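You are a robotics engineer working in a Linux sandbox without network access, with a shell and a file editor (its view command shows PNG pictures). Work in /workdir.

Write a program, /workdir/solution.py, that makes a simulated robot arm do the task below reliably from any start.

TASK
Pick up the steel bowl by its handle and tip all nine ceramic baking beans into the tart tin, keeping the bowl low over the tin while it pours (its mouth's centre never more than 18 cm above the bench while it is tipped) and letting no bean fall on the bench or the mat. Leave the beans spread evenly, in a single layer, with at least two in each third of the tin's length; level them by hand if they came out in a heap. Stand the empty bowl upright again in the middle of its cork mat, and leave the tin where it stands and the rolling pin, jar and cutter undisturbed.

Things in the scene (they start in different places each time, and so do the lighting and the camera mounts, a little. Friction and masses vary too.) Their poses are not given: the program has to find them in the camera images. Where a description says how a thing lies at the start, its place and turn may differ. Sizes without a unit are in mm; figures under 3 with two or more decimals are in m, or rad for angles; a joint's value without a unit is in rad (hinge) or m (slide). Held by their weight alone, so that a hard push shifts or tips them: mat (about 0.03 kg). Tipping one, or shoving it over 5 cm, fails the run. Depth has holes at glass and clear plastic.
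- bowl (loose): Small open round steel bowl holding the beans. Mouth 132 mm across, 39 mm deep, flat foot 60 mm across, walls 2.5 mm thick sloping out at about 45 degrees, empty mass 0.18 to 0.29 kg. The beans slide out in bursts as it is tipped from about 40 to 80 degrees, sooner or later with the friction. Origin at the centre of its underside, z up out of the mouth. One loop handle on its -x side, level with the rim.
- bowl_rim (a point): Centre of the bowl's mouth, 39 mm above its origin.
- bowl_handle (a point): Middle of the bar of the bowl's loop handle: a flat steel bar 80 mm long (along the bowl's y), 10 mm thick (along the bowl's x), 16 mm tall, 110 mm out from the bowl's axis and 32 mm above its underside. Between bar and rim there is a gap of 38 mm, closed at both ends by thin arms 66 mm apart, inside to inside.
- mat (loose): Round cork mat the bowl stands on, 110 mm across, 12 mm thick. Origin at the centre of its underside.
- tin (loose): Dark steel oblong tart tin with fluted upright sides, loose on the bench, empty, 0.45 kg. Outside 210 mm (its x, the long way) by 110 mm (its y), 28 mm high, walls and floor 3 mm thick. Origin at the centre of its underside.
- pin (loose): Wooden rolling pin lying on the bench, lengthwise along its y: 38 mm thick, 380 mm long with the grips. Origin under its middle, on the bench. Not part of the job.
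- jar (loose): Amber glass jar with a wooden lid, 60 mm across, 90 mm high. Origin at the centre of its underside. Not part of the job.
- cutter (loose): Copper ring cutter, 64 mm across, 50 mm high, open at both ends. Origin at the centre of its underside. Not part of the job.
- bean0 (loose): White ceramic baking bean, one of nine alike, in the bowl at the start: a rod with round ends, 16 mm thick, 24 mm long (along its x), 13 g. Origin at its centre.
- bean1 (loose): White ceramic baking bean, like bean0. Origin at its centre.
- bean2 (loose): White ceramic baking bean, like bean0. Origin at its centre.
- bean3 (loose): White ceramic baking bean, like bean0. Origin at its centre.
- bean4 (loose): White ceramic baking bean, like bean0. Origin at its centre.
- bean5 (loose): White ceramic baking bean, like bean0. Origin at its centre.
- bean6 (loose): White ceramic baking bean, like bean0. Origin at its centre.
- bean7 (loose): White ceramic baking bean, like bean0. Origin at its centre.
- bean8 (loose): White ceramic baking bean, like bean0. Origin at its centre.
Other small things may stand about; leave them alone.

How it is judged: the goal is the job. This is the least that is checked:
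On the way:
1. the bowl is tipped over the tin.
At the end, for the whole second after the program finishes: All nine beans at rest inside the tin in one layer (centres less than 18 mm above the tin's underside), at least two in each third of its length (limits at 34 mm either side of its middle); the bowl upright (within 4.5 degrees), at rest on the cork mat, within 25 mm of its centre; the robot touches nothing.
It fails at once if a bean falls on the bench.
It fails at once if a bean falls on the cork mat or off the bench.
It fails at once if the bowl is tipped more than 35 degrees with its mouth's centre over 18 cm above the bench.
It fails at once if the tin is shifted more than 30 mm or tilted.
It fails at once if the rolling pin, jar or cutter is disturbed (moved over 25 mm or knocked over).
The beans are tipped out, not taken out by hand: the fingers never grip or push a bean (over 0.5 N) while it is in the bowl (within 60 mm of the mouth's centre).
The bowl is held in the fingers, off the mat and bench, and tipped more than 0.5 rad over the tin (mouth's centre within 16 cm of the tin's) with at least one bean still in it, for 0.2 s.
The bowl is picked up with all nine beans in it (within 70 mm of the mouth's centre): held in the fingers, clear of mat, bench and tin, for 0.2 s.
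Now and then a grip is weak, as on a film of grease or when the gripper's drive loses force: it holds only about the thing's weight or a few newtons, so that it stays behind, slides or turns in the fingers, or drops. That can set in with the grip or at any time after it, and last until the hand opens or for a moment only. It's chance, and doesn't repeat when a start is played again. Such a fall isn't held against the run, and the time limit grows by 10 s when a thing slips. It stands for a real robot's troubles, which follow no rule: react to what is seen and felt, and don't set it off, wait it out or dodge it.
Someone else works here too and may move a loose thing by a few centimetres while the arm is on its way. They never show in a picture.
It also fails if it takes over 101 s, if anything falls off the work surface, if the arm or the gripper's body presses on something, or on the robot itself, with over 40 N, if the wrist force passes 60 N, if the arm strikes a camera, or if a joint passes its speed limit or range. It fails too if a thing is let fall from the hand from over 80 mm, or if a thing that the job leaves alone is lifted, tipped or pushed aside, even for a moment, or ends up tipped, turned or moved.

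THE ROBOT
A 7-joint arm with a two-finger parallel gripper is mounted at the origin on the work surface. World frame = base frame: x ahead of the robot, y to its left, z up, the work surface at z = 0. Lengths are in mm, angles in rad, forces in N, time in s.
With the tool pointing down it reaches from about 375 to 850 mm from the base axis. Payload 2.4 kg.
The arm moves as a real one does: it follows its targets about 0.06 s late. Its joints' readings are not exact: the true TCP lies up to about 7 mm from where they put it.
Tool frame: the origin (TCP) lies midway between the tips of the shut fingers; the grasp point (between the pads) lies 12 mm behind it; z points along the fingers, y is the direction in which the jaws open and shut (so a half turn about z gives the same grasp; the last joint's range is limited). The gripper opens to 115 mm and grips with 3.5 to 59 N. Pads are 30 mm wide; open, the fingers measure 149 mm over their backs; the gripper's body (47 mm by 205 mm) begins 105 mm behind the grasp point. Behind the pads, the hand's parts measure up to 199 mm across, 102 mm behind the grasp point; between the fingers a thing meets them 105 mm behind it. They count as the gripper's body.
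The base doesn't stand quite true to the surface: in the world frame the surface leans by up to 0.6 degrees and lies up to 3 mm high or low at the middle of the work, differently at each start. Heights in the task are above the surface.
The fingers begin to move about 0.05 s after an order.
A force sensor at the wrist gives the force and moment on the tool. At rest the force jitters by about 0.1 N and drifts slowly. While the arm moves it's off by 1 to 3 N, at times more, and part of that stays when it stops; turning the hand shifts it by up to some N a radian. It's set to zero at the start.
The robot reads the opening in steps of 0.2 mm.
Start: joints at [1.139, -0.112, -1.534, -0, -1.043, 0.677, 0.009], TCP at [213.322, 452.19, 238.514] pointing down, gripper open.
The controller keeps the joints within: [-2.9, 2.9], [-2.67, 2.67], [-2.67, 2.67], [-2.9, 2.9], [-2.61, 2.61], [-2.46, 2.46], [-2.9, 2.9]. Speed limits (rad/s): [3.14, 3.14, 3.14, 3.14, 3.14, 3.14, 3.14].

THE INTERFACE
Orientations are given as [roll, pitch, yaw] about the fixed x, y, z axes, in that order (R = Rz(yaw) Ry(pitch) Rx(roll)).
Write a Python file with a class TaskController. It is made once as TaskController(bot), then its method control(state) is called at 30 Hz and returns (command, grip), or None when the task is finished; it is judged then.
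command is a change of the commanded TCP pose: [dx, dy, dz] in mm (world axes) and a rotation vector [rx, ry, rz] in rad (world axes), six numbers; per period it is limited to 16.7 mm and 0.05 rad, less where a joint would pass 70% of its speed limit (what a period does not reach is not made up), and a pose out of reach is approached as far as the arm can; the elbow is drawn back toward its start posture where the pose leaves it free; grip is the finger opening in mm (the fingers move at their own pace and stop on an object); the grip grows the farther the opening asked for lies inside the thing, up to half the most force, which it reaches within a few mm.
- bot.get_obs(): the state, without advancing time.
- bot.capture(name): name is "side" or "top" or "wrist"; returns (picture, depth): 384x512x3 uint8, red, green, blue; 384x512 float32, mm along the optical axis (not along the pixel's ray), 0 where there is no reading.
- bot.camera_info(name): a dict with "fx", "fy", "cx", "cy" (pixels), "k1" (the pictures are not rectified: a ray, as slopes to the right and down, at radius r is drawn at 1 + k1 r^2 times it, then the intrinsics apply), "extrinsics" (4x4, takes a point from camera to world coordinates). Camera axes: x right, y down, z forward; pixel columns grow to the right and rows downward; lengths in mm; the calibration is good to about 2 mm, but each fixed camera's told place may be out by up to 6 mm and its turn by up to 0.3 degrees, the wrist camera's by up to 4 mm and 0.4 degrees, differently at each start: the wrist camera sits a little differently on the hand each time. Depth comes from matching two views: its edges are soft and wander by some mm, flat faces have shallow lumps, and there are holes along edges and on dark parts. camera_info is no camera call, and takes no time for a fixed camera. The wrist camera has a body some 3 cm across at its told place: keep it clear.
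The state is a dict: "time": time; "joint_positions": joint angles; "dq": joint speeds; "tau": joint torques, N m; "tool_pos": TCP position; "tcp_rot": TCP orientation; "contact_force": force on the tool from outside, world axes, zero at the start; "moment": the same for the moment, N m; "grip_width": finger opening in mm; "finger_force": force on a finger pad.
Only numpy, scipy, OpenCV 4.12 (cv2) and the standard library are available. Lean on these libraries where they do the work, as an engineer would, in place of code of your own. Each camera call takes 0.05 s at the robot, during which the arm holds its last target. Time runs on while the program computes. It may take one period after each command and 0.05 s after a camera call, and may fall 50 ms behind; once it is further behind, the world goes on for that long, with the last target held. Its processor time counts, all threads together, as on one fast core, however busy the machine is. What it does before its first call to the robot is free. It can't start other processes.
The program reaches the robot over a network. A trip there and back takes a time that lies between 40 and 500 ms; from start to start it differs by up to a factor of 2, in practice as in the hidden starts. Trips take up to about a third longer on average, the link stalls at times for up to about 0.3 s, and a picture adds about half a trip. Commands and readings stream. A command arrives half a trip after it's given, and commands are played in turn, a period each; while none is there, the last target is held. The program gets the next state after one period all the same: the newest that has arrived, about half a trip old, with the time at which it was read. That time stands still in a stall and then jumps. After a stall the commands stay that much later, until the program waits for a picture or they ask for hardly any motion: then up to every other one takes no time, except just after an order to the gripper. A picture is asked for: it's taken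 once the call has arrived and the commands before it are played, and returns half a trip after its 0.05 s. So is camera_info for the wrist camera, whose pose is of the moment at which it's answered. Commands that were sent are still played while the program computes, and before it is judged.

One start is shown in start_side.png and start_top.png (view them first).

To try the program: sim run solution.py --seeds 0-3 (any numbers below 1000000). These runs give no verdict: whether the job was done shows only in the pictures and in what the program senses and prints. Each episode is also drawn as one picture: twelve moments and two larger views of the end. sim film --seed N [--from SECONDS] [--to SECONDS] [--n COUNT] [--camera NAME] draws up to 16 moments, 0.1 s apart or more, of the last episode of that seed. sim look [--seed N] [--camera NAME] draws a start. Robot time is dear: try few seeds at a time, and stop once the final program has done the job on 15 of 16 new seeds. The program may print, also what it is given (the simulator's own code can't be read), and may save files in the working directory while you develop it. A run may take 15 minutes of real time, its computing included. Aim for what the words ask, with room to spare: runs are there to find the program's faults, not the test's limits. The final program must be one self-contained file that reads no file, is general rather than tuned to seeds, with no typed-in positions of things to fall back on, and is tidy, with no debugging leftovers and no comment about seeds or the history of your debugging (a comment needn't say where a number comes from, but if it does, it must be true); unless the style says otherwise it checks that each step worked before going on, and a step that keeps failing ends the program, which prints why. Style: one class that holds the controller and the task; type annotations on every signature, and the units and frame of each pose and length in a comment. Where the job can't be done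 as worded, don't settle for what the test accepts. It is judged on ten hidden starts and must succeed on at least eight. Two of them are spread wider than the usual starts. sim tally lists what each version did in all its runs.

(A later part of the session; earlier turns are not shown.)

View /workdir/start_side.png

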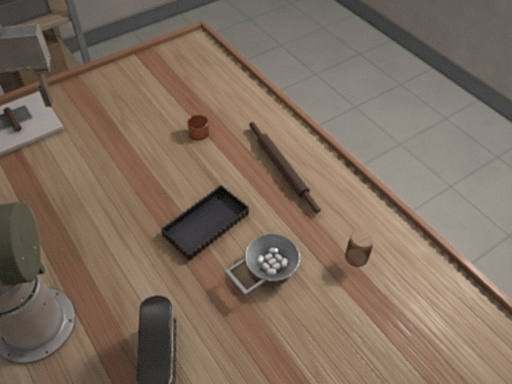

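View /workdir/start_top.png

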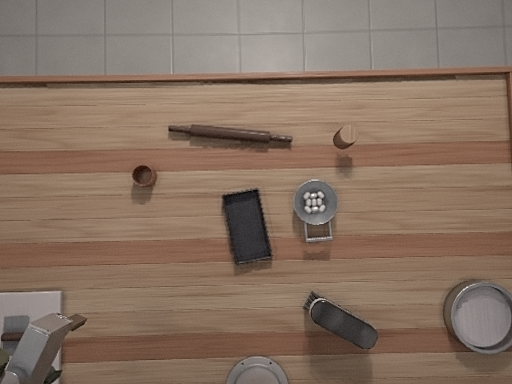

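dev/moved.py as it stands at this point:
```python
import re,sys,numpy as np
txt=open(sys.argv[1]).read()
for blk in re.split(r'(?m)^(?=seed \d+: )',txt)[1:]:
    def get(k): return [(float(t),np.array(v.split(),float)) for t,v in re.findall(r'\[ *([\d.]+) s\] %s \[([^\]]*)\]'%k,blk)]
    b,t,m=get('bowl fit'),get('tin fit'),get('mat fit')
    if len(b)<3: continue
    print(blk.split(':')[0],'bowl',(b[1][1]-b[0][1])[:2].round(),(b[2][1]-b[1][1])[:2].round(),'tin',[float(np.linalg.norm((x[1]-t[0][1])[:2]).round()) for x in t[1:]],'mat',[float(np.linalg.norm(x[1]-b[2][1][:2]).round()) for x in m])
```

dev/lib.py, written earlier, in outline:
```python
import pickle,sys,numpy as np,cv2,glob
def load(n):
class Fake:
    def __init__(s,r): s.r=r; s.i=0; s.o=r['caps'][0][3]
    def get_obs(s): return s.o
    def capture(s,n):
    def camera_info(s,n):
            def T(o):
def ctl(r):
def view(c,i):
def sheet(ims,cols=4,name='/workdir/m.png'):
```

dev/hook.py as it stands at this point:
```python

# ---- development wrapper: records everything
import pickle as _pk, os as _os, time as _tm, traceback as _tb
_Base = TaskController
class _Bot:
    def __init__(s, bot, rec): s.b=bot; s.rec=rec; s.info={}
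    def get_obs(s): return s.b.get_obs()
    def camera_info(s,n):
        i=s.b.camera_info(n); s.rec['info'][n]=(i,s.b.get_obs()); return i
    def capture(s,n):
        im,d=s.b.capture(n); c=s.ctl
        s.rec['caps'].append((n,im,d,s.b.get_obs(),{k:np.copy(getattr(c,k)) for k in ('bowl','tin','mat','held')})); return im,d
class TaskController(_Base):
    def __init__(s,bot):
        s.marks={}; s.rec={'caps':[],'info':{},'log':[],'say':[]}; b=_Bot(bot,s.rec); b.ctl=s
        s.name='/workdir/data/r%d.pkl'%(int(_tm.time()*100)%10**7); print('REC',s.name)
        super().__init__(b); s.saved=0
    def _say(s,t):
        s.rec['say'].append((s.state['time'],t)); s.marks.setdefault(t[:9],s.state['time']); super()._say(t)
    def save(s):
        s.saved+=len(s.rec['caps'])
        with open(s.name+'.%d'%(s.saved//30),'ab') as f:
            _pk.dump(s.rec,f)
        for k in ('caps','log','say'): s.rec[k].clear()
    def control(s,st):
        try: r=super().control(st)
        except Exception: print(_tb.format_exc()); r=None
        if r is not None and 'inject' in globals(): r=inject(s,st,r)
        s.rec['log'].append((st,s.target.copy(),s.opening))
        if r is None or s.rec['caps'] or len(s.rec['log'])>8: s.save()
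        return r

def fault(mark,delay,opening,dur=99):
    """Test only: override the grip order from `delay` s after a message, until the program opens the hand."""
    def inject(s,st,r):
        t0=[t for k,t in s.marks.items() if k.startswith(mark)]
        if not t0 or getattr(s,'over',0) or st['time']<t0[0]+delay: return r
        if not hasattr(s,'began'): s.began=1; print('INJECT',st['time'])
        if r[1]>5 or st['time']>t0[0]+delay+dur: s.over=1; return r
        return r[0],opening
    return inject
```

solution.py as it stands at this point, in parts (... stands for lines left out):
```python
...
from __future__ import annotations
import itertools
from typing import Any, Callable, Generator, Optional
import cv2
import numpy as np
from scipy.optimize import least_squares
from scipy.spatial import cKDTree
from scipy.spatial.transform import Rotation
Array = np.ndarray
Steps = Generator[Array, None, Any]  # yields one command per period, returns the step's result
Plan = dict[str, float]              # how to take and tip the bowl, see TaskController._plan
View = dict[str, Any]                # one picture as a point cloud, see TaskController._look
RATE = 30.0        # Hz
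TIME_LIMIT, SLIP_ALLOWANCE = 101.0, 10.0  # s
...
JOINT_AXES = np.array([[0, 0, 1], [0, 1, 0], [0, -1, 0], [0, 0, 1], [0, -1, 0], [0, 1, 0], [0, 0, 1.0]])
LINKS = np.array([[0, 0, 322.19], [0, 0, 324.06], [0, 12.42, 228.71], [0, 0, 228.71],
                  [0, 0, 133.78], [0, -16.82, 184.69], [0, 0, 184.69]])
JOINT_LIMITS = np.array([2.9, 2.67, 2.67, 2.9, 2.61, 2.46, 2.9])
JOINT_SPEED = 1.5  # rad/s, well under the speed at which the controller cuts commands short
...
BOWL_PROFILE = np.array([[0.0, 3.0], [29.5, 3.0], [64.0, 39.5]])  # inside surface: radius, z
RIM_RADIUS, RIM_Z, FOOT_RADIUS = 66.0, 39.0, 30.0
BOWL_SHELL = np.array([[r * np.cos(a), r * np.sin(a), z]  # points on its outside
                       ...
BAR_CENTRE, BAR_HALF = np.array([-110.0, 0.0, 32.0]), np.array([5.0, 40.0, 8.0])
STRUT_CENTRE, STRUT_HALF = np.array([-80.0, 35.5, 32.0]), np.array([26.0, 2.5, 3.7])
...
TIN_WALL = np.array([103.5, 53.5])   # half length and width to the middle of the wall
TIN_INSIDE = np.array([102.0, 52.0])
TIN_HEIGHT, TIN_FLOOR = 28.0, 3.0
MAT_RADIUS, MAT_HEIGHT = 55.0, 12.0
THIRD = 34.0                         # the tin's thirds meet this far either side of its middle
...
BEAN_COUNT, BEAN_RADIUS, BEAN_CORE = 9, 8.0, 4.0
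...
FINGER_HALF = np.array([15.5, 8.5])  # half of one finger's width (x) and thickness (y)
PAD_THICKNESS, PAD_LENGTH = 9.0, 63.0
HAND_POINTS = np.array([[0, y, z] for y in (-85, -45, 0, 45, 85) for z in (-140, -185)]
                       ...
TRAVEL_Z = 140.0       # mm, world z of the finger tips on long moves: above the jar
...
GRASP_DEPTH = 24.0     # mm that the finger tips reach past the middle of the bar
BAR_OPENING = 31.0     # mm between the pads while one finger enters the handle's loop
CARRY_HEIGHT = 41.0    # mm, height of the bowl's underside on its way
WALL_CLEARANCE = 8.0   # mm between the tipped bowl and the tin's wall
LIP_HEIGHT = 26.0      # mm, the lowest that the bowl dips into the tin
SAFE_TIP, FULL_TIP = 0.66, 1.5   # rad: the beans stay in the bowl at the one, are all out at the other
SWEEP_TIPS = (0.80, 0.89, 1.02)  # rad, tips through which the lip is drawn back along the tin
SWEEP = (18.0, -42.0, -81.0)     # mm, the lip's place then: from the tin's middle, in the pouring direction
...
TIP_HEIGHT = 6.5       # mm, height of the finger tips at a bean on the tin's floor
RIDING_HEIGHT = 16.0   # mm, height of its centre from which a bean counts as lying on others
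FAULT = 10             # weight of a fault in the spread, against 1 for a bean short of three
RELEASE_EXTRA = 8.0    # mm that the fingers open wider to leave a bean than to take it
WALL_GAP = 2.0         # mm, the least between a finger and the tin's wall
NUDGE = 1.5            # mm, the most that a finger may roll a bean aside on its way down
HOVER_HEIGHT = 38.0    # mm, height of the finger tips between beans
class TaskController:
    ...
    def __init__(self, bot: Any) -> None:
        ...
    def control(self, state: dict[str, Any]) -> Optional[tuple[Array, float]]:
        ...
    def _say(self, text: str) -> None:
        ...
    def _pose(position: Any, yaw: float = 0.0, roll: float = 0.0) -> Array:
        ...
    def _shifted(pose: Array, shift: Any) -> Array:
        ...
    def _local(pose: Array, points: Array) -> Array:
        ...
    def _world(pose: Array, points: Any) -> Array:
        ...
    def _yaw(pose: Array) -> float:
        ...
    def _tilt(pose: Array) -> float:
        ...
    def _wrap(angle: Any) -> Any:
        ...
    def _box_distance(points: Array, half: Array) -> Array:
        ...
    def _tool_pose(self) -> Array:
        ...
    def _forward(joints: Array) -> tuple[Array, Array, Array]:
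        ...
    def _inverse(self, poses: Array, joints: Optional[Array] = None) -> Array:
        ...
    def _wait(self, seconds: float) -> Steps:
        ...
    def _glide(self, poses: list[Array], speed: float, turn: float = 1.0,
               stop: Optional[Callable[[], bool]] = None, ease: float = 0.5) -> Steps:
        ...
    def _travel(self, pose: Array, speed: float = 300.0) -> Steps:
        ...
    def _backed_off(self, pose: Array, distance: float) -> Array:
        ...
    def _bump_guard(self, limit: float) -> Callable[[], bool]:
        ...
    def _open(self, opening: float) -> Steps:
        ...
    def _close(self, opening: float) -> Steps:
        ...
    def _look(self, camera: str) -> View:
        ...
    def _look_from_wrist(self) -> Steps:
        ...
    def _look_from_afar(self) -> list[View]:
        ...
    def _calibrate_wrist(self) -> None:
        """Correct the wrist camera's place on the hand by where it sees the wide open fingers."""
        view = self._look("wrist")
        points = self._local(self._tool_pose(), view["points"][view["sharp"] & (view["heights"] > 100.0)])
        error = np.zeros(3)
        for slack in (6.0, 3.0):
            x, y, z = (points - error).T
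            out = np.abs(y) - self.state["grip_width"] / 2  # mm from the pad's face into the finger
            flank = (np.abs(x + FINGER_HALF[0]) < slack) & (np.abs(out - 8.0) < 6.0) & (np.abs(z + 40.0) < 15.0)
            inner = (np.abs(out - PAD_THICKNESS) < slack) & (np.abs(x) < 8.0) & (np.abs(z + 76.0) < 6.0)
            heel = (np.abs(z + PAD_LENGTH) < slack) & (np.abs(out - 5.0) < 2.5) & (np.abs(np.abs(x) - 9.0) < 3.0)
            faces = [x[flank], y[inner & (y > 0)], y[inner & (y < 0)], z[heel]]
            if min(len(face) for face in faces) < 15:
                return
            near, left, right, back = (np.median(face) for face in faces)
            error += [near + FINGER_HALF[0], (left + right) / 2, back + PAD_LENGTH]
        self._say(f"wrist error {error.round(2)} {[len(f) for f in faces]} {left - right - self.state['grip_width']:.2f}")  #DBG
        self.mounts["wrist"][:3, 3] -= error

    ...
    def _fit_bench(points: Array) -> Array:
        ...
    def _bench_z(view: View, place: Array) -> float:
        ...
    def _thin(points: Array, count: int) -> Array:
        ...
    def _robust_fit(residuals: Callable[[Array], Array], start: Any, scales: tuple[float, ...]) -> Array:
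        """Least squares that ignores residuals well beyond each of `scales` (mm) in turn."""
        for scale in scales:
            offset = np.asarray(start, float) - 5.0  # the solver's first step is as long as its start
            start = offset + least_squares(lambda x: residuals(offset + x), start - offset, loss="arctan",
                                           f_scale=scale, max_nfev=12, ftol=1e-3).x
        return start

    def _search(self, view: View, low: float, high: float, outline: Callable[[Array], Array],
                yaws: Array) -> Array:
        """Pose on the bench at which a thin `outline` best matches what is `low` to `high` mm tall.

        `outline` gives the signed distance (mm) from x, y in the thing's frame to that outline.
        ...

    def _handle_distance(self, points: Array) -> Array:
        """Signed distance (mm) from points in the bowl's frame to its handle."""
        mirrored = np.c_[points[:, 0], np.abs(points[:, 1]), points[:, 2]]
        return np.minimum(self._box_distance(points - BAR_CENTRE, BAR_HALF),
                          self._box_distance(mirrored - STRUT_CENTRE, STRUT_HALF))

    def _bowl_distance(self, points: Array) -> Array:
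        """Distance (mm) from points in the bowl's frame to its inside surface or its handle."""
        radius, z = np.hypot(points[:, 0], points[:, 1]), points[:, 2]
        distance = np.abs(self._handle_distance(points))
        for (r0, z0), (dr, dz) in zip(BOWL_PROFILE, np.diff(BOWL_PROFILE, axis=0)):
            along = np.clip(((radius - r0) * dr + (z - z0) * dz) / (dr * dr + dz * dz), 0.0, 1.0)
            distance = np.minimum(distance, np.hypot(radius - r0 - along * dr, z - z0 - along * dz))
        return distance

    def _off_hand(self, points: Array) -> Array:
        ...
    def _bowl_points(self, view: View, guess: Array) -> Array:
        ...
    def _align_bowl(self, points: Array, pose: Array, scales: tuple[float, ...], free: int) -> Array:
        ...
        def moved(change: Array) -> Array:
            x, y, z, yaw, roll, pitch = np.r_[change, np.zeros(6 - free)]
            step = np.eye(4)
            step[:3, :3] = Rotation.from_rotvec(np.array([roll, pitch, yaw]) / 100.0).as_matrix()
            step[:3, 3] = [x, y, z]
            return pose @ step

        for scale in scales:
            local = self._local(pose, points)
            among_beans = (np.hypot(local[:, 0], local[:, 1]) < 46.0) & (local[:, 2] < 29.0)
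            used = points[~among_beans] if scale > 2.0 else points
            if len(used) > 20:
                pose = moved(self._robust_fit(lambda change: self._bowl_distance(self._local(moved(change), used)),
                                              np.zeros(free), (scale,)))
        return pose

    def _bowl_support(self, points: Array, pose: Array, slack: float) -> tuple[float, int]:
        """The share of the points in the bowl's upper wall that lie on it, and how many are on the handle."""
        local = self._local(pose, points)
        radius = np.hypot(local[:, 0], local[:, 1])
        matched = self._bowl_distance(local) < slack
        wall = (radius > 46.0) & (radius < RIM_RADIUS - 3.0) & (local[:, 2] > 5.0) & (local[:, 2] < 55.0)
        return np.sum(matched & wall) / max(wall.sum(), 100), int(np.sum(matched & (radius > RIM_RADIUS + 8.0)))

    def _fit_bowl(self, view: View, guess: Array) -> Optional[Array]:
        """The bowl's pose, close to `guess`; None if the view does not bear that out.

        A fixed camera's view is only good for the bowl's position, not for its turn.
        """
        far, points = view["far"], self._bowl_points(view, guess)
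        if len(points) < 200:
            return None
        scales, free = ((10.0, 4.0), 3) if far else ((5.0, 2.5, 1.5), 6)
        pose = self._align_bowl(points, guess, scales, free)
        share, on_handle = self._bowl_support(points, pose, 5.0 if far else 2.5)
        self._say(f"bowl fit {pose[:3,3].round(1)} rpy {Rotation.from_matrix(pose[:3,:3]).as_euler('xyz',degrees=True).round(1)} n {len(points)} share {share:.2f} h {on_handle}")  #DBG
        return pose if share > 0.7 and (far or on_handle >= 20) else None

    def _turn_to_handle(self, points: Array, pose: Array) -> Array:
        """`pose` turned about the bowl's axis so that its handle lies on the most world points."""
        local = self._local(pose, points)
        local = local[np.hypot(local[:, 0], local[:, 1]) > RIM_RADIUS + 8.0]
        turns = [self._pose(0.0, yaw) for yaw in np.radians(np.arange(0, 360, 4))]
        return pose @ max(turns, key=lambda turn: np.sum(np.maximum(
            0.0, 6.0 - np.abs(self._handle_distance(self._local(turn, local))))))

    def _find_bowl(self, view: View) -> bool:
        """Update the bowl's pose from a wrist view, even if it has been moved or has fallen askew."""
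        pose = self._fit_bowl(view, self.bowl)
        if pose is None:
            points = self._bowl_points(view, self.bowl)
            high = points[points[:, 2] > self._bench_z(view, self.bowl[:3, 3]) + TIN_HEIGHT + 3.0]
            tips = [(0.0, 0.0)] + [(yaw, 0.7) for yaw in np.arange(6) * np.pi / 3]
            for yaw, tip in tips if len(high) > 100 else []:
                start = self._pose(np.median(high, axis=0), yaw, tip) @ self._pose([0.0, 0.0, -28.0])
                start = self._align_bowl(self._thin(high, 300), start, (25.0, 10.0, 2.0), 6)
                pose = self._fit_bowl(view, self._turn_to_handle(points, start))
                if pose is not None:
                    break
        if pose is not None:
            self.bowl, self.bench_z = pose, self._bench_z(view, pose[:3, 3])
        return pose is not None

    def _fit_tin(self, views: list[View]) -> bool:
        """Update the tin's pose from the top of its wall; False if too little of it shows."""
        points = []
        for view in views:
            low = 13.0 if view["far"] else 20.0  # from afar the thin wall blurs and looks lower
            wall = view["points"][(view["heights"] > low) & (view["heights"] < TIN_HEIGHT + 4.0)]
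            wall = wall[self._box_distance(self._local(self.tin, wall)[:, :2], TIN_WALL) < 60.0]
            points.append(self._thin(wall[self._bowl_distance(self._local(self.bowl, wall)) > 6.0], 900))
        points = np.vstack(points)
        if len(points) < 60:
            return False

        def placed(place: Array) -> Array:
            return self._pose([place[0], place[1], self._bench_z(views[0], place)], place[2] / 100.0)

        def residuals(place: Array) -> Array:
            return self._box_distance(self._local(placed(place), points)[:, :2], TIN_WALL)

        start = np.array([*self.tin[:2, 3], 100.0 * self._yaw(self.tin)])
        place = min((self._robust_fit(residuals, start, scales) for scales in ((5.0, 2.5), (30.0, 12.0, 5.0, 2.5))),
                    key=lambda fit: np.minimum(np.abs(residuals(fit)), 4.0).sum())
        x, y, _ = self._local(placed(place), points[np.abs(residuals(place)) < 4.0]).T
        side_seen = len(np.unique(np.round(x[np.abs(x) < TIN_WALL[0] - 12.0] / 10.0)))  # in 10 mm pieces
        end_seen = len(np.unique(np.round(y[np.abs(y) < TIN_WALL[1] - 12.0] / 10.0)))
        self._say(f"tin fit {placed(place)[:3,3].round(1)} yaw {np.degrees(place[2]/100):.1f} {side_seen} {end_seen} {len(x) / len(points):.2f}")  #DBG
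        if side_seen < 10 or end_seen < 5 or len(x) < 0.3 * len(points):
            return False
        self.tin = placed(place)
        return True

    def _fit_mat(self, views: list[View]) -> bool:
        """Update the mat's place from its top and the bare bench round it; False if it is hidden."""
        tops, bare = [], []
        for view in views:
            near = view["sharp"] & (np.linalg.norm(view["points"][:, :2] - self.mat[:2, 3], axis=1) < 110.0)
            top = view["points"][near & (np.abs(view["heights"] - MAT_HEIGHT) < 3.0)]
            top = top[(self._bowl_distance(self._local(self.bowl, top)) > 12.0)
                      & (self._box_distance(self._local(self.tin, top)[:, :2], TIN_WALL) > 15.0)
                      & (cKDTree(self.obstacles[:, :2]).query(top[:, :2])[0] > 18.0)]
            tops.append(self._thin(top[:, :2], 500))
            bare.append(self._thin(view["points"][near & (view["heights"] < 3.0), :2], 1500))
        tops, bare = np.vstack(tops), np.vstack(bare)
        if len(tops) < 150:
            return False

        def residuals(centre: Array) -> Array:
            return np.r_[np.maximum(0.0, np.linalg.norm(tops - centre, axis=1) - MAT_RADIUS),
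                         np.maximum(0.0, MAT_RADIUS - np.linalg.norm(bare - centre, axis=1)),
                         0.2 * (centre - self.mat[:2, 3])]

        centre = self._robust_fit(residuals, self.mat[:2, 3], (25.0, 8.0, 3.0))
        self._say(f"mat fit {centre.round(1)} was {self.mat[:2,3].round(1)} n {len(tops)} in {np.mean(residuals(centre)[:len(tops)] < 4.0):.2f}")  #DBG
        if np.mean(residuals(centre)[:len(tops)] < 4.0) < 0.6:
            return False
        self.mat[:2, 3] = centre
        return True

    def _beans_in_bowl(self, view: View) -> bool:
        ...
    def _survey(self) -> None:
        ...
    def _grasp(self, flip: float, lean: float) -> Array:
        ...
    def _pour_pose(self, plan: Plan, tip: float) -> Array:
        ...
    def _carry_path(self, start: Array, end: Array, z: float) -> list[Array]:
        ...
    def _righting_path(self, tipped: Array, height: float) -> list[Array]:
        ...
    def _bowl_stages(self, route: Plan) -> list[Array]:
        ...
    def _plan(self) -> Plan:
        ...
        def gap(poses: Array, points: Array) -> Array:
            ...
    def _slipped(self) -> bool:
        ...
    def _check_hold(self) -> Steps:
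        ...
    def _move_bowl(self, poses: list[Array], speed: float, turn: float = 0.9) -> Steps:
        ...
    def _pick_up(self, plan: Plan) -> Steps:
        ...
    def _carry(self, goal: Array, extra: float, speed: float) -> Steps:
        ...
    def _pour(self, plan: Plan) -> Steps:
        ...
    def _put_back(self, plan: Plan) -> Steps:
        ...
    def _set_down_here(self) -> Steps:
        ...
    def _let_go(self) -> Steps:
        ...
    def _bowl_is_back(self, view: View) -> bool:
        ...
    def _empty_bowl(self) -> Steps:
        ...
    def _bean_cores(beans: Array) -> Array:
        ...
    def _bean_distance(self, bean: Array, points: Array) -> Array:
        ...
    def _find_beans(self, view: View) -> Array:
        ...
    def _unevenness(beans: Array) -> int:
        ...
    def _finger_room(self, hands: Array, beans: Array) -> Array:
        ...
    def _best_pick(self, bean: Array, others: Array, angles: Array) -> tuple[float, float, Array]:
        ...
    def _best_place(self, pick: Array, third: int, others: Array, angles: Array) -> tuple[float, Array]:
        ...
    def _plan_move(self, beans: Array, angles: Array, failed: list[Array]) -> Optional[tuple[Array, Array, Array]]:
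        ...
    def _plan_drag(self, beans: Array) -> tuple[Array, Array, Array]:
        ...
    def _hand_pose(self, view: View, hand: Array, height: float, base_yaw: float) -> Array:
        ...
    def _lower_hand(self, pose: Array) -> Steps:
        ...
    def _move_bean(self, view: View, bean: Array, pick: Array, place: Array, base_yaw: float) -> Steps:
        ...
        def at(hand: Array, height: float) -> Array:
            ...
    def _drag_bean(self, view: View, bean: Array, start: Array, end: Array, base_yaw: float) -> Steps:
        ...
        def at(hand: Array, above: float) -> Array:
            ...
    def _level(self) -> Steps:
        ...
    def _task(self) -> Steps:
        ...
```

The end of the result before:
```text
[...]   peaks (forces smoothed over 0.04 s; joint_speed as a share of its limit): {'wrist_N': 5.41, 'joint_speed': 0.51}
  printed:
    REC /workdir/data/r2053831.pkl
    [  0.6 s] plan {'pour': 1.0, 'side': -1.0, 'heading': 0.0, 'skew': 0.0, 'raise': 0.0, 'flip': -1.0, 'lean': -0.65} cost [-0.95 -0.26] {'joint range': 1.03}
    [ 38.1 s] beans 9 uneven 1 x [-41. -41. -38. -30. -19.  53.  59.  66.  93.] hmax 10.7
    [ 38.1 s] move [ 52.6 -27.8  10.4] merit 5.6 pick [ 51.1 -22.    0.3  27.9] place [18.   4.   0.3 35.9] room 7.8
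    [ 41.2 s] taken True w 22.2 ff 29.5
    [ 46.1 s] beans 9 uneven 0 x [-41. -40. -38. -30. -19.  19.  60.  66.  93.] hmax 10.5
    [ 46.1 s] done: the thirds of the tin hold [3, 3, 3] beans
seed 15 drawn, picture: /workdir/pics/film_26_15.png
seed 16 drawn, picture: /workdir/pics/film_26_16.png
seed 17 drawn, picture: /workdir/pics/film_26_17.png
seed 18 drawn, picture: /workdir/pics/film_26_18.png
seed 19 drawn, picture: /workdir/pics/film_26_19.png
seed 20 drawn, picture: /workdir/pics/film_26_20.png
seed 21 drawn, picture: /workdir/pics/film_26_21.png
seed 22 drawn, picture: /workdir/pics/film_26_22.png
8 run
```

```bash
cd /workdir; python3 dev/moved.py last.log; sed -i "s#s.name='/workdir/data/r%d.pkl'%(int(_tm.time()\*100)%10\*\*7)#s.name='/workdir/data/r%d.pkl'%(int(_tm.time()*1e5)%10**9)#" dev/hook.py; grep -n "s.name=" dev/hook.py; cat > dev/ends.py <<'E'
import sys,cv2,numpy as np,glob
sys.path.insert(0,'/workdir/dev')
from lib import sheet
ims=[]
for f in sys.argv[1:]:
    im=cv2.imread(f);a=cv2.resize(im[675:],None,fx=.62,fy=.62,interpolation=cv2.INTER_AREA);cv2.putText(a,f.split('_')[-1][:-4],(5,40),0,.7,(0,255,255),2);ims.append(a)
sheet(ims,2)
E
python3 dev/ends.py pics/film_26_*.png; grep -h "wrist error" all.log | sort -u -k5,7 | cut -c1-100 | head -40
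```

View /workdir/m.png

```text
seed 15 bowl [-3. -1.] [-0. -1.] tin [4.0, 3.0, 3.0, 5.0, 5.0] mat [7.0, 5.0, 4.0]
seed 16 bowl [ 2. -1.] [0. 0.] tin [7.0, 7.0, 7.0, 6.0] mat [9.0, 6.0, 5.0]
seed 17 bowl [ 3. -8.] [0. 1.] tin [8.0, 11.0, 10.0, 6.0, 7.0] mat [5.0, 7.0, 7.0]
seed 18 bowl [-4. -3.] [-0. -0.] tin [7.0, 10.0, 10.0, 9.0, 9.0, 9.0, 8.0, 9.0, 11.0] mat [6.0, 6.0, 6.0]
seed 19 bowl [-12.  -4.] [-0.  0.] tin [7.0, 6.0, 9.0, 12.0, 12.0, 12.0, 11.0] mat [12.0, 4.0, 6.0]
seed 20 bowl [-2.  4.] [-0. -1.] tin [1.0, 5.0, 4.0, 4.0, 4.0, 4.0, 4.0] mat [2.0, 2.0, 3.0]
seed 21 bowl [-10.  -6.] [-1.  0.] tin [11.0, 14.0, 14.0, 12.0, 12.0, 13.0] mat [4.0, 5.0, 5.0]
seed 22 bowl [-0.  3.] [-2.  1.] tin [3.0, 3.0, 3.0, 2.0, 1.0] mat [10.0, 5.0, 6.0]
16:        s.name='/workdir/data/r%d.pkl'%(int(_tm.time()*1e5)%10**9); print('REC',s.name)
    [  0.5 s] wrist error [ 0.16  3.67 -1.31] [1619, 492, 905, 639] 17.73
    [  0.5 s] wrist error [ 0.17  1.09 -0.39] [1574, 508, 781, 713] 17.32
    [  0.5 s] wrist error [ 0.43 -0.14 -0.2 ] [1592, 470, 570, 664] 17.57
    [  0.5 s] wrist error [ 0.59 -1.16 -1.82] [1655, 517, 359, 706] 17.31
    [  0.5 s] wrist error [ 0.83  1.57 -0.68] [1638, 471, 856, 730] 17.67
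    [  0.6 s] wrist error [ 1.25 -0.43  1.88] [1588, 441, 760, 598] 17.12
    [  0.6 s] wrist error [ 1.66 -0.9  -0.05] [1644, 429, 574, 726] 17.36
    [  0.6 s] wrist error [ 2.48  0.74 -1.2 ] [1651, 508, 744, 636] 17.61
    [  0.5 s] wrist error [ 2.57 -0.46 -1.95] [1604, 470, 538, 646] 17.32
    [  0.5 s] wrist error [ 3.54 -1.04  2.37] [1573, 439, 779, 677] 17.91
    [  0.6 s] wrist error [-0.   -1.41 -0.66] [1675, 375, 442, 671] 17.33
    [  0.5 s] wrist error [-0.04 -0.15 -1.08] [1599, 471, 576, 723] 17.24
    [  0.4 s] wrist error [-0.09 -1.89 -1.72] [1673, 458, 348, 722] 17.30
    [  0.5 s] wrist error [-0.76 -0.1   3.95] [1436, 438, 824, 645] 17.26
    [  0.6 s] wrist error [-1.05  0.25 -1.72] [1608, 482, 546, 695] 18.04
    [  0.4 s] wrist error [-1.21 -0.03 -0.35] [1537, 487, 611, 617] 17.37
    [  0.5 s] wrist error [-2.14  0.79 -2.02] [1643, 508, 570, 728] 17.47
    [  0.5 s] wrist error [-2.46 -0.79  2.71] [1494, 400, 656, 654] 17.76
    [  0.6 s] wrist error [1.1  2.04 0.86] [1616, 479, 935, 718] 17.81
    [  0.4 s] wrist error [2.07 2.65 2.33] [1541, 487, 910, 555] 16.86
    [  0.5 s] wrist error [2.09 2.64 2.33] [1521, 491, 908, 568] 16.95
```

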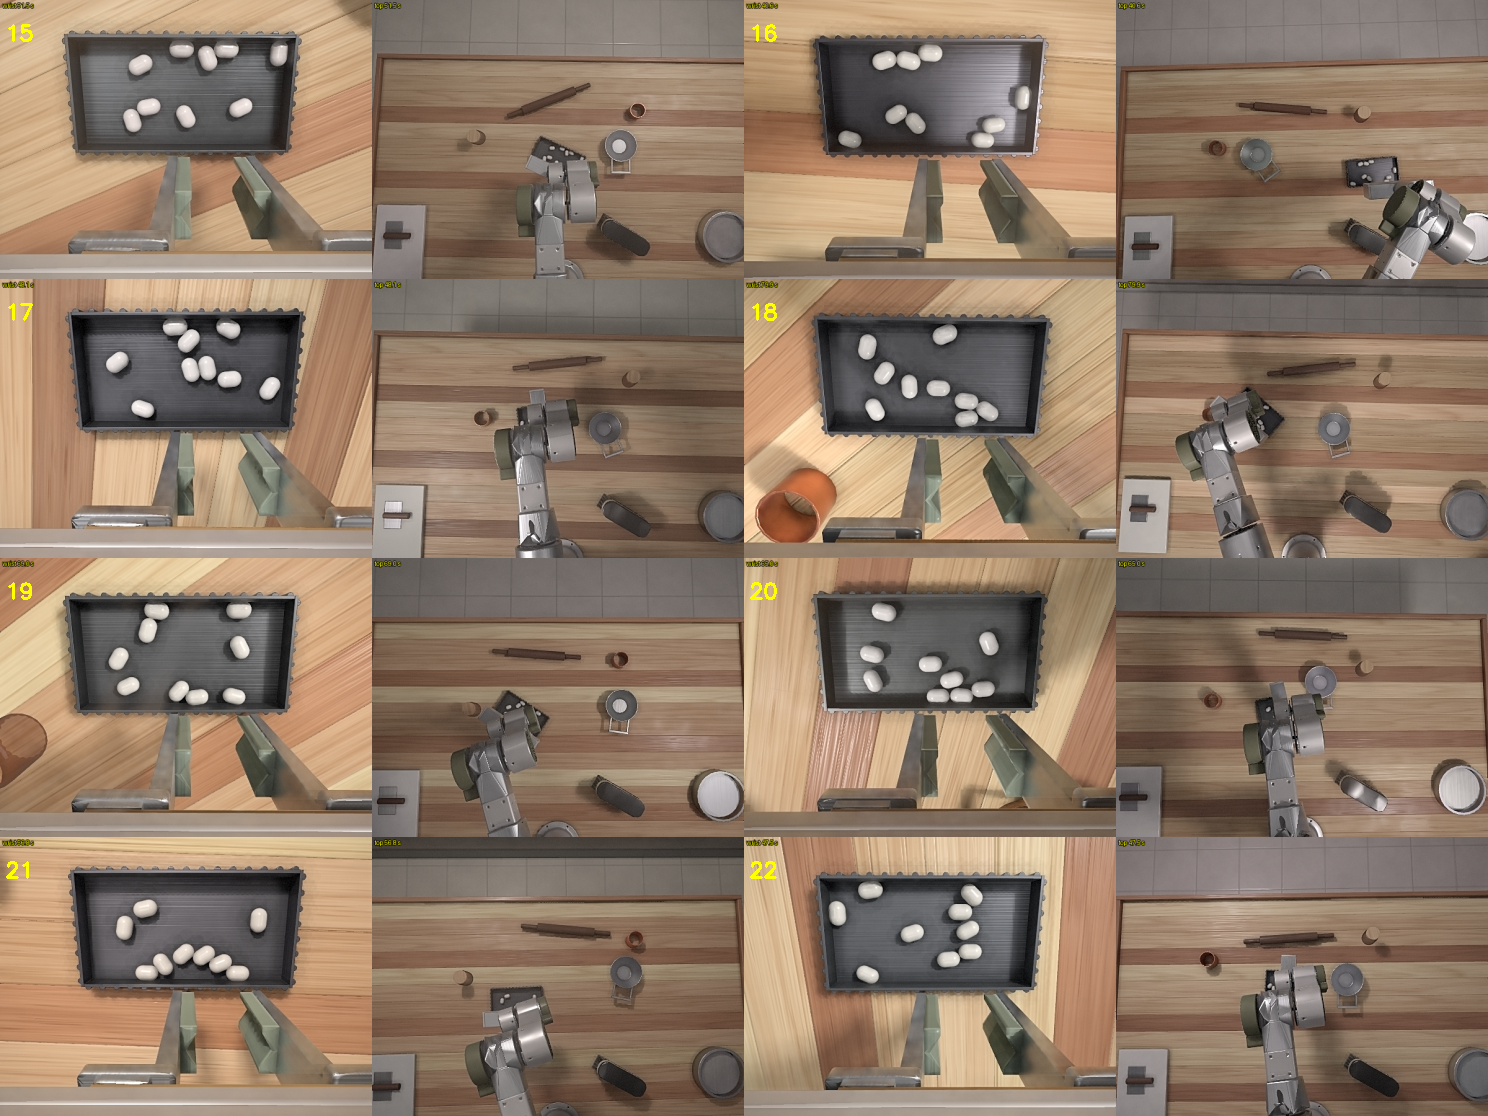

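```bash
cd /workdir/dev; cat > t5.py <<'E'
from lib import *
import re,time
names=sorted({re.search(r'r\d+',p).group() for p in glob.glob('/workdir/data/r*.pkl*')})
rng=np.random.default_rng(0);ims=[]
for n in names:
    if n<'r19' or n=='r2019072': continue
    r=load(n);c=ctl(r);c._say=lambda t:None
    tops=[x for x in r['caps'] if x[0]=='top']
    ims.append(cv2.addWeighted(tops[0][1],.5,tops[-1][1],.5,0)[60:290,80:430,::-1])
    c._survey();c.bot.i=1;c._calibrate_wrist()
    W=[i for i,x in enumerate(r['caps']) if x[0]=='wrist']
    out=[]
    for i in W[1:3]:
        v=view(c,i);c._find_bowl(v);B=c.bowl.copy();res=''
        for k in range(5):
            a=rng.uniform(0,7);d=rng.uniform(20,55);c.bowl=c._shifted(B,[d*np.cos(a),d*np.sin(a),0])@c._pose(0.,rng.uniform(-.4,.4))
            ok=c._find_bowl(v);res+='.' if ok and np.abs((c.bowl-B)*[50,50,50,1]).max()<2.5 else 'X' if ok else '?'
        out.append(res)
    T=[i for i,x in enumerate(r['caps']) if x[0]=='top']
    for j in T[1:4]:
        vs=[view(c,k) for k in (j-1,j,j+1)];c.bot.i=j;vs=vs[:1]+c._look_from_afar()
        if j==T[1]:vs=vs[1:]
        c._fit_tin(vs);B=c.tin.copy();res=''
        for k in range(6):
            a=rng.uniform(0,7);d=rng.uniform(20,50);c.tin=c._shifted(B,[d*np.cos(a),d*np.sin(a),0])@c._pose(0.,rng.uniform(-.3,.3))
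            ok=c._fit_tin(vs);res+='.' if ok and np.abs((c.tin-B)*[50,50,50,1])[:2].max()<3 else 'X' if ok else '?'
        out.append(res)
    j=T[-1];view(c,j);c.bot.i=j;vs=c._look_from_afar();c._fit_mat(vs);B=c.mat.copy();res=''
    for k in range(5):
        a=rng.uniform(0,7);d=rng.uniform(20,50);c.mat=c._shifted(B,[d*np.cos(a),d*np.sin(a),0]);ok=c._fit_mat(vs);res+='.' if ok and np.abs(c.mat-B).max()<4 else 'X' if ok else '?'
    print(n,out,res,flush=True)
sheet(ims,4)
E
OMP_NUM_THREADS=1 OPENBLAS_NUM_THREADS=1 python3 t5.py
```

View /workdir/m.png

```text
r1936472 ['.....', '.XXX.', '......', '......', '......'] .....
r1936505 ['.X..X', 'X.X.X', '......', '......', '......'] .....
r1936531 ['.....', '.....', '......', '......', '......'] .....
r1936541 ['.....', '.....', '......', '......', '......'] .....
r1953301 ['X....', 'XXX.X', '......', '......', '......'] .....
r1953745 ['.....', 'X.X..', 'X.XXXX', '......', '.X....'] .....
r1975554 ['.....', '.....', '......', '......', '......'] .....
r1975599 ['.....', '.....', '......', '......', '......'] .....
r1975614 ['.....', '.....', '......', '......', '......'] .XXXX
r2019071 ['.....', 'XX.X.', '......', '......', '......'] .....
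r2019073 ['.....', 'X.X.X', '......', '......', '......'] .....
r2040595 ['....X', '.XXXX', '......', '......', '......'] .....
r2042088 ['XXXXX', 'X..X.', '......', '......', '......'] .....
r2044738 ['.X..X', '...XX', '......', '......', '......'] .....
r2053831 ['.X..X', 'X....', '......', '......', '......'] .....
```

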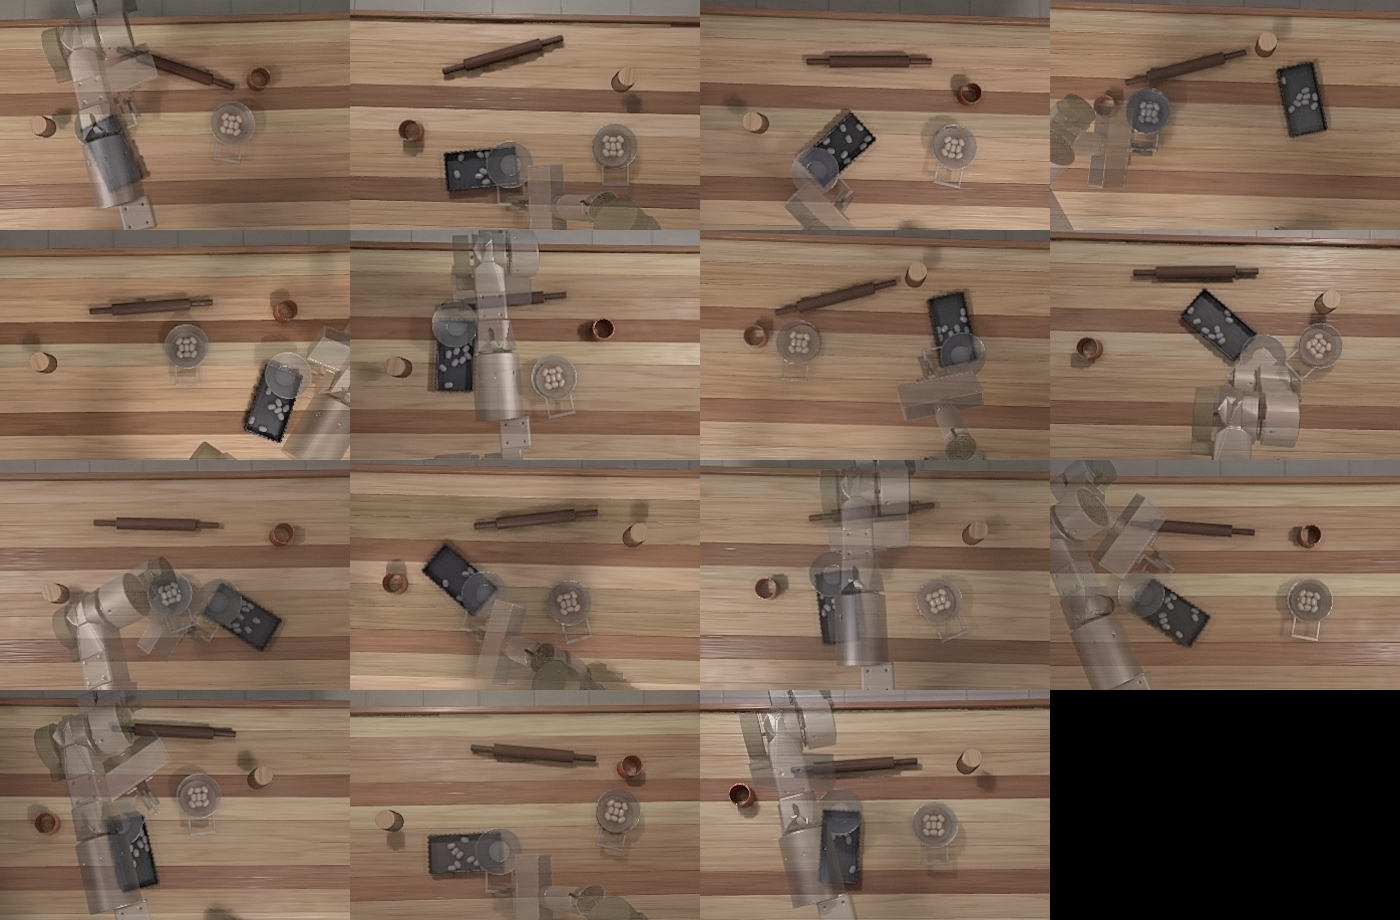

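```bash
cd /workdir/dev; cat > t6.py <<'E'
from lib import *
from scipy.spatial.transform import Rotation as R
rng=np.random.default_rng(0)
for n in sys.argv[1:]:
    r=load(n);c=ctl(r);c._say=lambda t:None
    c._survey();c.bot.i=1;c._calibrate_wrist()
    W=[i for i,x in enumerate(r['caps']) if x[0]=='wrist']
    for i in W[1:3]:
        v=view(c,i);c._find_bowl(v);B=c.bowl.copy();print(n,i,c._bowl_support(c._bowl_points(v,B),B,2.5))
        for k in range(6):
            a=rng.uniform(0,7);d=rng.uniform(20,55);c.bowl=c._shifted(B,[d*np.cos(a),d*np.sin(a),0])@c._pose(0.,rng.uniform(-.4,.4))
            ok=c._find_bowl(v);E=np.linalg.inv(B)@c.bowl
            if not ok or np.abs((c.bowl-B)*[50,50,50,1]).max()>2.5:print('  ',ok,E[:3,3],np.degrees(R.from_matrix(E[:3,:3]).as_rotvec()),c._bowl_support(c._bowl_points(v,B),c.bowl,2.5))
E
OMP_NUM_THREADS=1 OPENBLAS_NUM_THREADS=1 python3 t6.py r2042088 r1953301 r2040595
```

```text
r2042088 2 (np.float64(0.9981851179673321), 115)
   True [0.06 0.03 0.03] [-0.01 -0.02 -2.95] (np.float64(0.9963768115942029), 120)
   True [0.06 0.03 0.03] [-0.01 -0.02 -2.95] (np.float64(0.9963768115942029), 120)
   True [0.06 0.04 0.03] [-0.   -0.02 -2.95] (np.float64(0.9963768115942029), 120)
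   True [0.06 0.04 0.03] [-0.   -0.02 -2.95] (np.float64(0.9963768115942029), 120)
r2042088 3 (np.float64(1.0), 113)
   True [0.25 0.07 0.01] [-0.04 -0.18 36.9 ] (np.float64(1.0), 34)
   True [0.01 0.11 0.03] [ 0.05  0.01 -3.12] (np.float64(1.0), 126)
   True [0.01 0.11 0.03] [ 0.05  0.01 -3.12] (np.float64(1.0), 126)
r1953301 2 (np.float64(1.0), 108)
   True [ 0.09 -0.27 -0.02] [-0.11 -0.07  2.94] (np.float64(1.0), 103)
   True [0.07 0.09 0.01] [ 0.03 -0.05  3.03] (np.float64(1.0), 103)
r1953301 3 (np.float64(1.0), 129)
   True [0.1  0.12 0.01] [ 0.08 -0.06  3.14] (np.float64(1.0), 122)
   True [0.09 0.13 0.  ] [ 0.09 -0.06  3.14] (np.float64(1.0), 122)
   True [0.3  0.07 0.08] [ 0.04 -0.18  3.31] (np.float64(1.0), 119)
   True [0.3  0.17 0.09] [ 0.1  -0.18  3.35] (np.float64(1.0), 119)
r2040595 2 (np.float64(1.0), 126)
   True [ 0.06  0.42 -0.  ] [ 0.3  -0.05  3.08] (np.float64(1.0), 120)
   True [0.04 0.26 0.  ] [ 0.18 -0.03  3.21] (np.float64(1.0), 120)
r2040595 3 (np.float64(1.0), 120)
   True [0.42 0.15 0.07] [ 0.01 -0.27  3.53] (np.float64(1.0), 114)
   True [0.17 0.05 0.04] [ 0.01 -0.09  3.46] (np.float64(1.0), 115)
```

```bash
cd /workdir; python3 - <<'E'
exec(open('/workdir/dev/ed.py').read())
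rep('''        """Signed distance (mm) from points in the bowl's frame to its handle."""''','''        """Distance (mm) from points in the bowl's frame to its handle; 0 inside it."""''')
rep('''        return np.minimum(self._box_distance(points - BAR_CENTRE, BAR_HALF),
                          self._box_distance(mirrored - STRUT_CENTRE, STRUT_HALF))
''','''        return np.minimum(self._box_distance(points - BAR_CENTRE, BAR_HALF - 0.5),
                          self._box_distance(mirrored - STRUT_CENTRE, STRUT_HALF - 0.5)).clip(min=0.0)
''')
rep("distance = np.abs(self._handle_distance(points))","distance = self._handle_distance(points)")
rep('''        scales, free = ((10.0, 4.0), 3) if far else ((5.0, 2.5, 1.5), 6)
        pose = self._align_bowl(points, guess, scales, free)
''','''        if far:
            pose = self._align_bowl(points, guess, (10.0, 4.0), 3)
        else:
            pose = self._turn_to_handle(points, self._align_bowl(points, guess, (5.0, 2.5), 6))
            pose = self._align_bowl(points, pose, (3.0, 1.5), 6)
''')
rep('''        turns = [self._pose(0.0, yaw) for yaw in np.radians(np.arange(0, 360, 4))]
        return pose @ max(turns, key=lambda turn: np.sum(np.maximum(
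            0.0, 6.0 - np.abs(self._handle_distance(self._local(turn, local))))))
''','''        yaws = np.radians(np.arange(0, 360, 3))
        turned = local @ Rotation.from_euler("z", yaws[:, None]).as_matrix()
        scores = (5.0 - self._handle_distance(turned.reshape(-1, 3))).clip(min=0.0).reshape(len(yaws), -1).sum(axis=1)
        return pose @ self._pose(0.0, yaws[np.argmax(scores)])
''')
rep("pose = self._fit_bowl(view, self._turn_to_handle(points, start))","pose = self._fit_bowl(view, start)")
save()
E
cd dev; export OMP_NUM_THREADS=1 OPENBLAS_NUM_THREADS=1; python3 t6.py r2042088 r1953301 r2040595 r1936505 r2019071 r2053831; cat > t7.py <<'E'
from lib import *
# every recorded wrist picture with the bowl in hand: new fit against the pose used in the run
from scipy.spatial.transform import Rotation as R
for n in sys.argv[1:]:
    r=load(n);c=ctl(r);c._say=lambda t:None
    c._survey();c.bot.i=1;c._calibrate_wrist()
    for i,x in enumerate(r['caps']):
        if x[0]=='wrist' and x[3]['finger_force']>20:
            v=view(c,i);c.bowl=B=c._tool_pose()@c.held;ok=c._find_bowl(v);E=np.linalg.inv(B)@c.bowl
            print(n,round(x[3]['time']),ok,E[:3,3].round(1),np.degrees(R.from_matrix(E[:3,:3]).as_rotvec()).round(1))
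E
python3 t7.py r2042088 r2053831 r1975554
```

```bash
cd /workdir/dev; cat > t8.py <<'E'
from lib import *
rng=np.random.default_rng(0)
r=load('r1953745');c=ctl(r);c._say=lambda t:None
c._survey();c.bot.i=1;c._calibrate_wrist()
T=[i for i,x in enumerate(r['caps']) if x[0]=='top']
for j in T[1:4]:
    vs=[view(c,k) for k in (j-1,j,j+1)];c.bot.i=j;vs=vs[:1]+c._look_from_afar()
    if j==T[1]:vs=vs[1:]
    c._say=print;c._fit_tin(vs);B=c.tin.copy();print('--')
    for k in range(6):
        a=rng.uniform(0,7);d=rng.uniform(20,50);c.tin=c._shifted(B,[d*np.cos(a),d*np.sin(a),0])@c._pose(0.,rng.uniform(-.3,.3));c._fit_tin(vs)
    c._say=lambda t:None
r=load('r1975614');c=ctl(r);c._say=lambda t:None
c._survey();c.bot.i=1;c._calibrate_wrist();j=[i for i,x in enumerate(r['caps']) if x[0]=='top'][-1]
view(c,j);c.bot.i=j;vs=c._look_from_afar();c._say=print;c._fit_mat(vs);B=c.mat.copy()
for k in range(5):
    a=rng.uniform(0,7);d=rng.uniform(20,50);c.mat=c._shifted(B,[d*np.cos(a),d*np.sin(a),0]);ok=c._fit_mat(vs)
E
OMP_NUM_THREADS=1 OPENBLAS_NUM_THREADS=1 python3 t8.py
```

```text
r2042088 2 (np.float64(0.9963768115942029), 119)
r2042088 3 (np.float64(0.9981751824817519), 125)
r1953301 2 (np.float64(1.0), 114)
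r1953301 3 (np.float64(1.0), 129)
r2040595 2 (np.float64(1.0), 125)
r2040595 3 (np.float64(0.9981024667931688), 120)
r1936505 2 (np.float64(0.9964349376114082), 120)
r1936505 3 (np.float64(1.0), 122)
r2019071 2 (np.float64(0.9964285714285714), 146)
r2019071 3 (np.float64(1.0), 134)
r2053831 2 (np.float64(0.9964349376114082), 150)
r2053831 3 (np.float64(0.9948186528497409), 205)
r2042088 10 True [-2.5  4.4 -2.3] [0.5 2.2 0.6]
r2042088 13 True [-0.7  0.3 -0.1] [ 0.2  0.7 -2.2]
r2042088 16 True [-0.3  1.   1.1] [ 0.1  0.  -1.7]
r2042088 25 True [-0.2  2.7  0.3] [ 0.7  0.4 -0.7]
r2042088 28 True [-0.7 -0.5 -1.1] [-0.1  1.  -2.5]
r2042088 32 True [-0.5  0.1 -0. ] [ 0.1  0.5 -1.9]
r2053831 9 True [-3.7  1.6 -3.3] [-0.8  3.4 -0.5]
r2053831 14 True [-1.5 -0.9 -0.2] [-0.6  1.2 -1.4]
r2053831 16 True [-1.  -0.2  0.8] [ 0.1  0.5 -1. ]
r2053831 26 True [-1.1 -1.2 -0.5] [-1.2  1.4 -1.3]
r2053831 29 True [-1.7  0.1 -1.4] [-0.4  1.7 -1. ]
r2053831 32 True [-1.4 -0.5 -0.2] [-0.5  1.1 -1.4]
r1975554 17 True [-2.2  1.  -1.5] [-0.   1.5  0.9]
r1975554 20 True [-0.9  0.  -0.1] [0.2 0.9 0.6]
r1975554 23 True [-0.9  0.3  0. ] [-0.   0.7  0.2]
r1975554 38 True [-2.1  1.  -0.8] [-0.   1.3  1.1]
r1975554 40 True [-0.7  0.1  0.1] [0.1 0.7 0.6]
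r1975554 42 True [-1.   0.4  0. ] [0.3 0.7 0.5]
r1975554 51 True [-0.6  0.7 -0. ] [0.4 0.6 0.8]
r1975554 54 True [-0.8 -0.5 -0.7] [-0.1  1.   0.2]
r1975554 58 True [-1.   0.1  0. ] [0.1 0.8 0.8]
```

```text
tin fit [598.8 198.8  -3.8] yaw -0.7 19 9 0.45
--
tin fit [598.8 198.8  -3.8] yaw -0.7 19 9 0.47
tin fit [638.9 197.9  -3.5] yaw -1.5 17 9 0.41
tin fit [598.8 198.8  -3.8] yaw -0.7 19 9 0.56
tin fit [638.9 197.9  -3.5] yaw -1.5 17 9 0.39
tin fit [638.9 197.9  -3.5] yaw -1.5 17 9 0.40
tin fit [598.8 198.8  -3.8] yaw -0.7 19 9 0.47
tin fit [602.4 195.8  -3.3] yaw -0.9 19 9 0.69
--
tin fit [602.4 195.8  -3.3] yaw -0.9 19 9 0.71
tin fit [602.4 195.9  -3.3] yaw -0.9 19 9 0.71
tin fit [602.4 195.8  -3.3] yaw -0.9 19 9 0.71
tin fit [602.4 195.8  -3.3] yaw -0.9 19 9 0.70
tin fit [602.4 195.8  -3.3] yaw -0.9 19 9 0.69
tin fit [602.4 195.8  -3.3] yaw -0.9 19 9 0.69
tin fit [600.5 195.2  -3.7] yaw -0.7 18 9 0.40
--
tin fit [600.7 195.5  -3.7] yaw -0.8 18 9 0.73
tin fit [600.7 195.5  -3.7] yaw -0.8 18 9 0.73
tin fit [600.5 195.2  -3.7] yaw -0.7 18 9 0.45
tin fit [642.1 194.5  -4. ] yaw -1.0 17 9 0.38
tin fit [642.1 194.6  -4. ] yaw -1.1 16 9 0.42
tin fit [600.6 195.5  -3.7] yaw -0.9 18 9 0.47
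mat fit [568.   12.9] was [569.   13.6] n 250 in 0.99
mat fit [563.1   6.5] was [550.7  30.3] n 250 in 0.99
mat fit [564.3   9.4] was [524.1  12.5] n 252 in 0.98
mat fit [563.4   6.3] was [567.1  34.5] n 250 in 0.99
mat fit [568.7  17.9] was [543.3  20.8] n 251 in 0.99
mat fit [563.3   6.3] was [598.1  35.1] n 250 in 0.99
```

```bash
cd /workdir; python3 - <<'E'
exec(open('/workdir/dev/ed.py').read())
rep('''        """Distance (mm) from points in the bowl's frame to its handle; 0 inside it."""''','''        """Signed distance (mm) from points in the bowl's frame to its handle."""''')
rep('''BAR_HALF - 0.5),
                          self._box_distance(mirrored - STRUT_CENTRE, STRUT_HALF - 0.5)).clip(min=0.0)
''','''BAR_HALF),
                          self._box_distance(mirrored - STRUT_CENTRE, STRUT_HALF))
''')
rep('''    def _bowl_distance(self, points: Array) -> Array:
        """Distance (mm) from points in the bowl's frame to its inside surface or its handle."""
''','''    def _bowl_distance(self, points: Array, solid: bool = False) -> Array:
        """Distance (mm) from points in the bowl's frame to its inside surface or its handle.

        A `solid` handle is met anywhere within it, so a fit cannot settle on its hidden faces.
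        """
''')
rep("        distance = self._handle_distance(points)\n","        handle = self._handle_distance(points)\n        distance = np.maximum(handle + 1.0, 0.0) if solid else np.abs(handle)\n")
cut("        for scale in scales:\n            local = self._local(pose, points)","    def _bowl_support",'''        for scale in scales:
            rough, local = scale > 2.0, self._local(pose, points)
            among_beans = (np.hypot(local[:, 0], local[:, 1]) < 46.0) & (local[:, 2] < 29.0)
            used = points[~among_beans] if rough else points
            if len(used) > 20:
                pose = moved(self._robust_fit(
                    lambda change: self._bowl_distance(self._local(moved(change), used), rough),
                    np.zeros(free), (scale,)))
        return pose

''')
rep('''    def _fit_tin(self''','''    def _unclaimed(self, points: Array) -> Array:
        """Those of the world points that are neither on the bowl nor on an obstacle."""
        keep = self._bowl_distance(self._local(self.bowl, points)) > 10.0
        if len(self.obstacles):
            keep &= cKDTree(self.obstacles[:, :2]).query(points[:, :2], distance_upper_bound=16.0)[0] > 16.0
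        return points[keep]

    def _fit_tin(self''')
rep("points.append(self._thin(wall[self._bowl_distance(self._local(self.bowl, wall)) > 6.0], 900))","points.append(self._thin(self._unclaimed(wall), 900))")
cut('''            top = top[(self._bowl_distance''','''            bare.append''','''            top = top[self._box_distance(self._local(self.tin, top)[:, :2], TIN_WALL) > 15.0]
            tops.append(self._thin(self._unclaimed(top)[:, :2], 500))
''')
cut('''        start = np.array([*self.tin[:2, 3], 100.0''','''        x, y, _ = ''','''        fits = [self._robust_fit(residuals, [*self._world(self.tin, [along, 0, 0])[:2], 100.0 * self._yaw(self.tin)], scales)
                for along, scales in ((0.0, (5.0, 2.5)), (-25.0, (25.0, 8.0, 2.5)), (25.0, (25.0, 8.0, 2.5)))]
        place = min(fits, key=lambda fit: np.minimum(np.abs(residuals(fit)), 4.0).sum())
''')
save()
E
cd dev; export OMP_NUM_THREADS=1 OPENBLAS_NUM_THREADS=1; python3 t5.py & python3 t7.py r2042088 r2053831 > o7.txt; wait; cat o7.txt
```

```text
r1936472 ['.....', '.....', '......', '......', '......'] .....
r1936505 ['.....', '.....', '......', '......', '......'] .....
r1936531 ['.....', '.....', '......', '......', '......'] .....
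r1936541 ['.....', '.....', '......', '......', '......'] .....
r1953301 ['.....', '.....', '......', '......', '......'] .....
r1953745 ['.....', '.....', '......', '......', '......'] .....
r1975554 ['.....', '.....', '......', '......', '......'] .....
r1975599 ['.....', '.....', '......', '......', '......'] .....
r1975614 ['.....', '.....', '......', '......', '......'] .XXXX
r2019071 ['.....', '.....', '......', '......', '......'] .....
r2019073 ['.....', '.....', '......', '......', '......'] .....
r2040595 ['.....', '.....', '......', '......', '......'] .....
r2042088 ['.....', '.....', '......', '......', '......'] .....
r2044738 ['.....', '.....', '......', '......', '......'] .....
r2053831 ['.....', '.....', '......', '......', '......'] .....
r2042088 10 True [-1.7  4.1 -2.3] [ 0.3  1.6 -0.8]
r2042088 13 True [ 0.2  0.2 -0. ] [ 0.1 -0.1 -3.3]
r2042088 16 True [0.4 0.8 1.2] [-0.  -0.6 -3. ]
r2042088 25 True [0.3 2.5 0.2] [ 0.6  0.  -2.1]
r2042088 28 True [-0.3 -0.8 -1.2] [-0.2  0.6 -3.7]
r2042088 32 True [-0.  -0.1 -0.1] [-0.   0.  -3.2]
r2053831 9 True [-2.1  2.3 -3.1] [-0.2  2.1  0.8]
r2053831 14 True [ 0.  -0.2  0.1] [-0.1 -0.1 -0.1]
r2053831 16 True [0.1 0.1 1.1] [ 0.4 -0.6  0. ]
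r2053831 26 True [ 0.1 -1.2 -0.2] [-1.   0.2 -0.3]
r2053831 29 True [-0.6  0.5 -1.3] [-0.   0.7  0.3]
r2053831 32 True [-0.1 -0.   0. ] [-0.1 -0.  -0.1]
```

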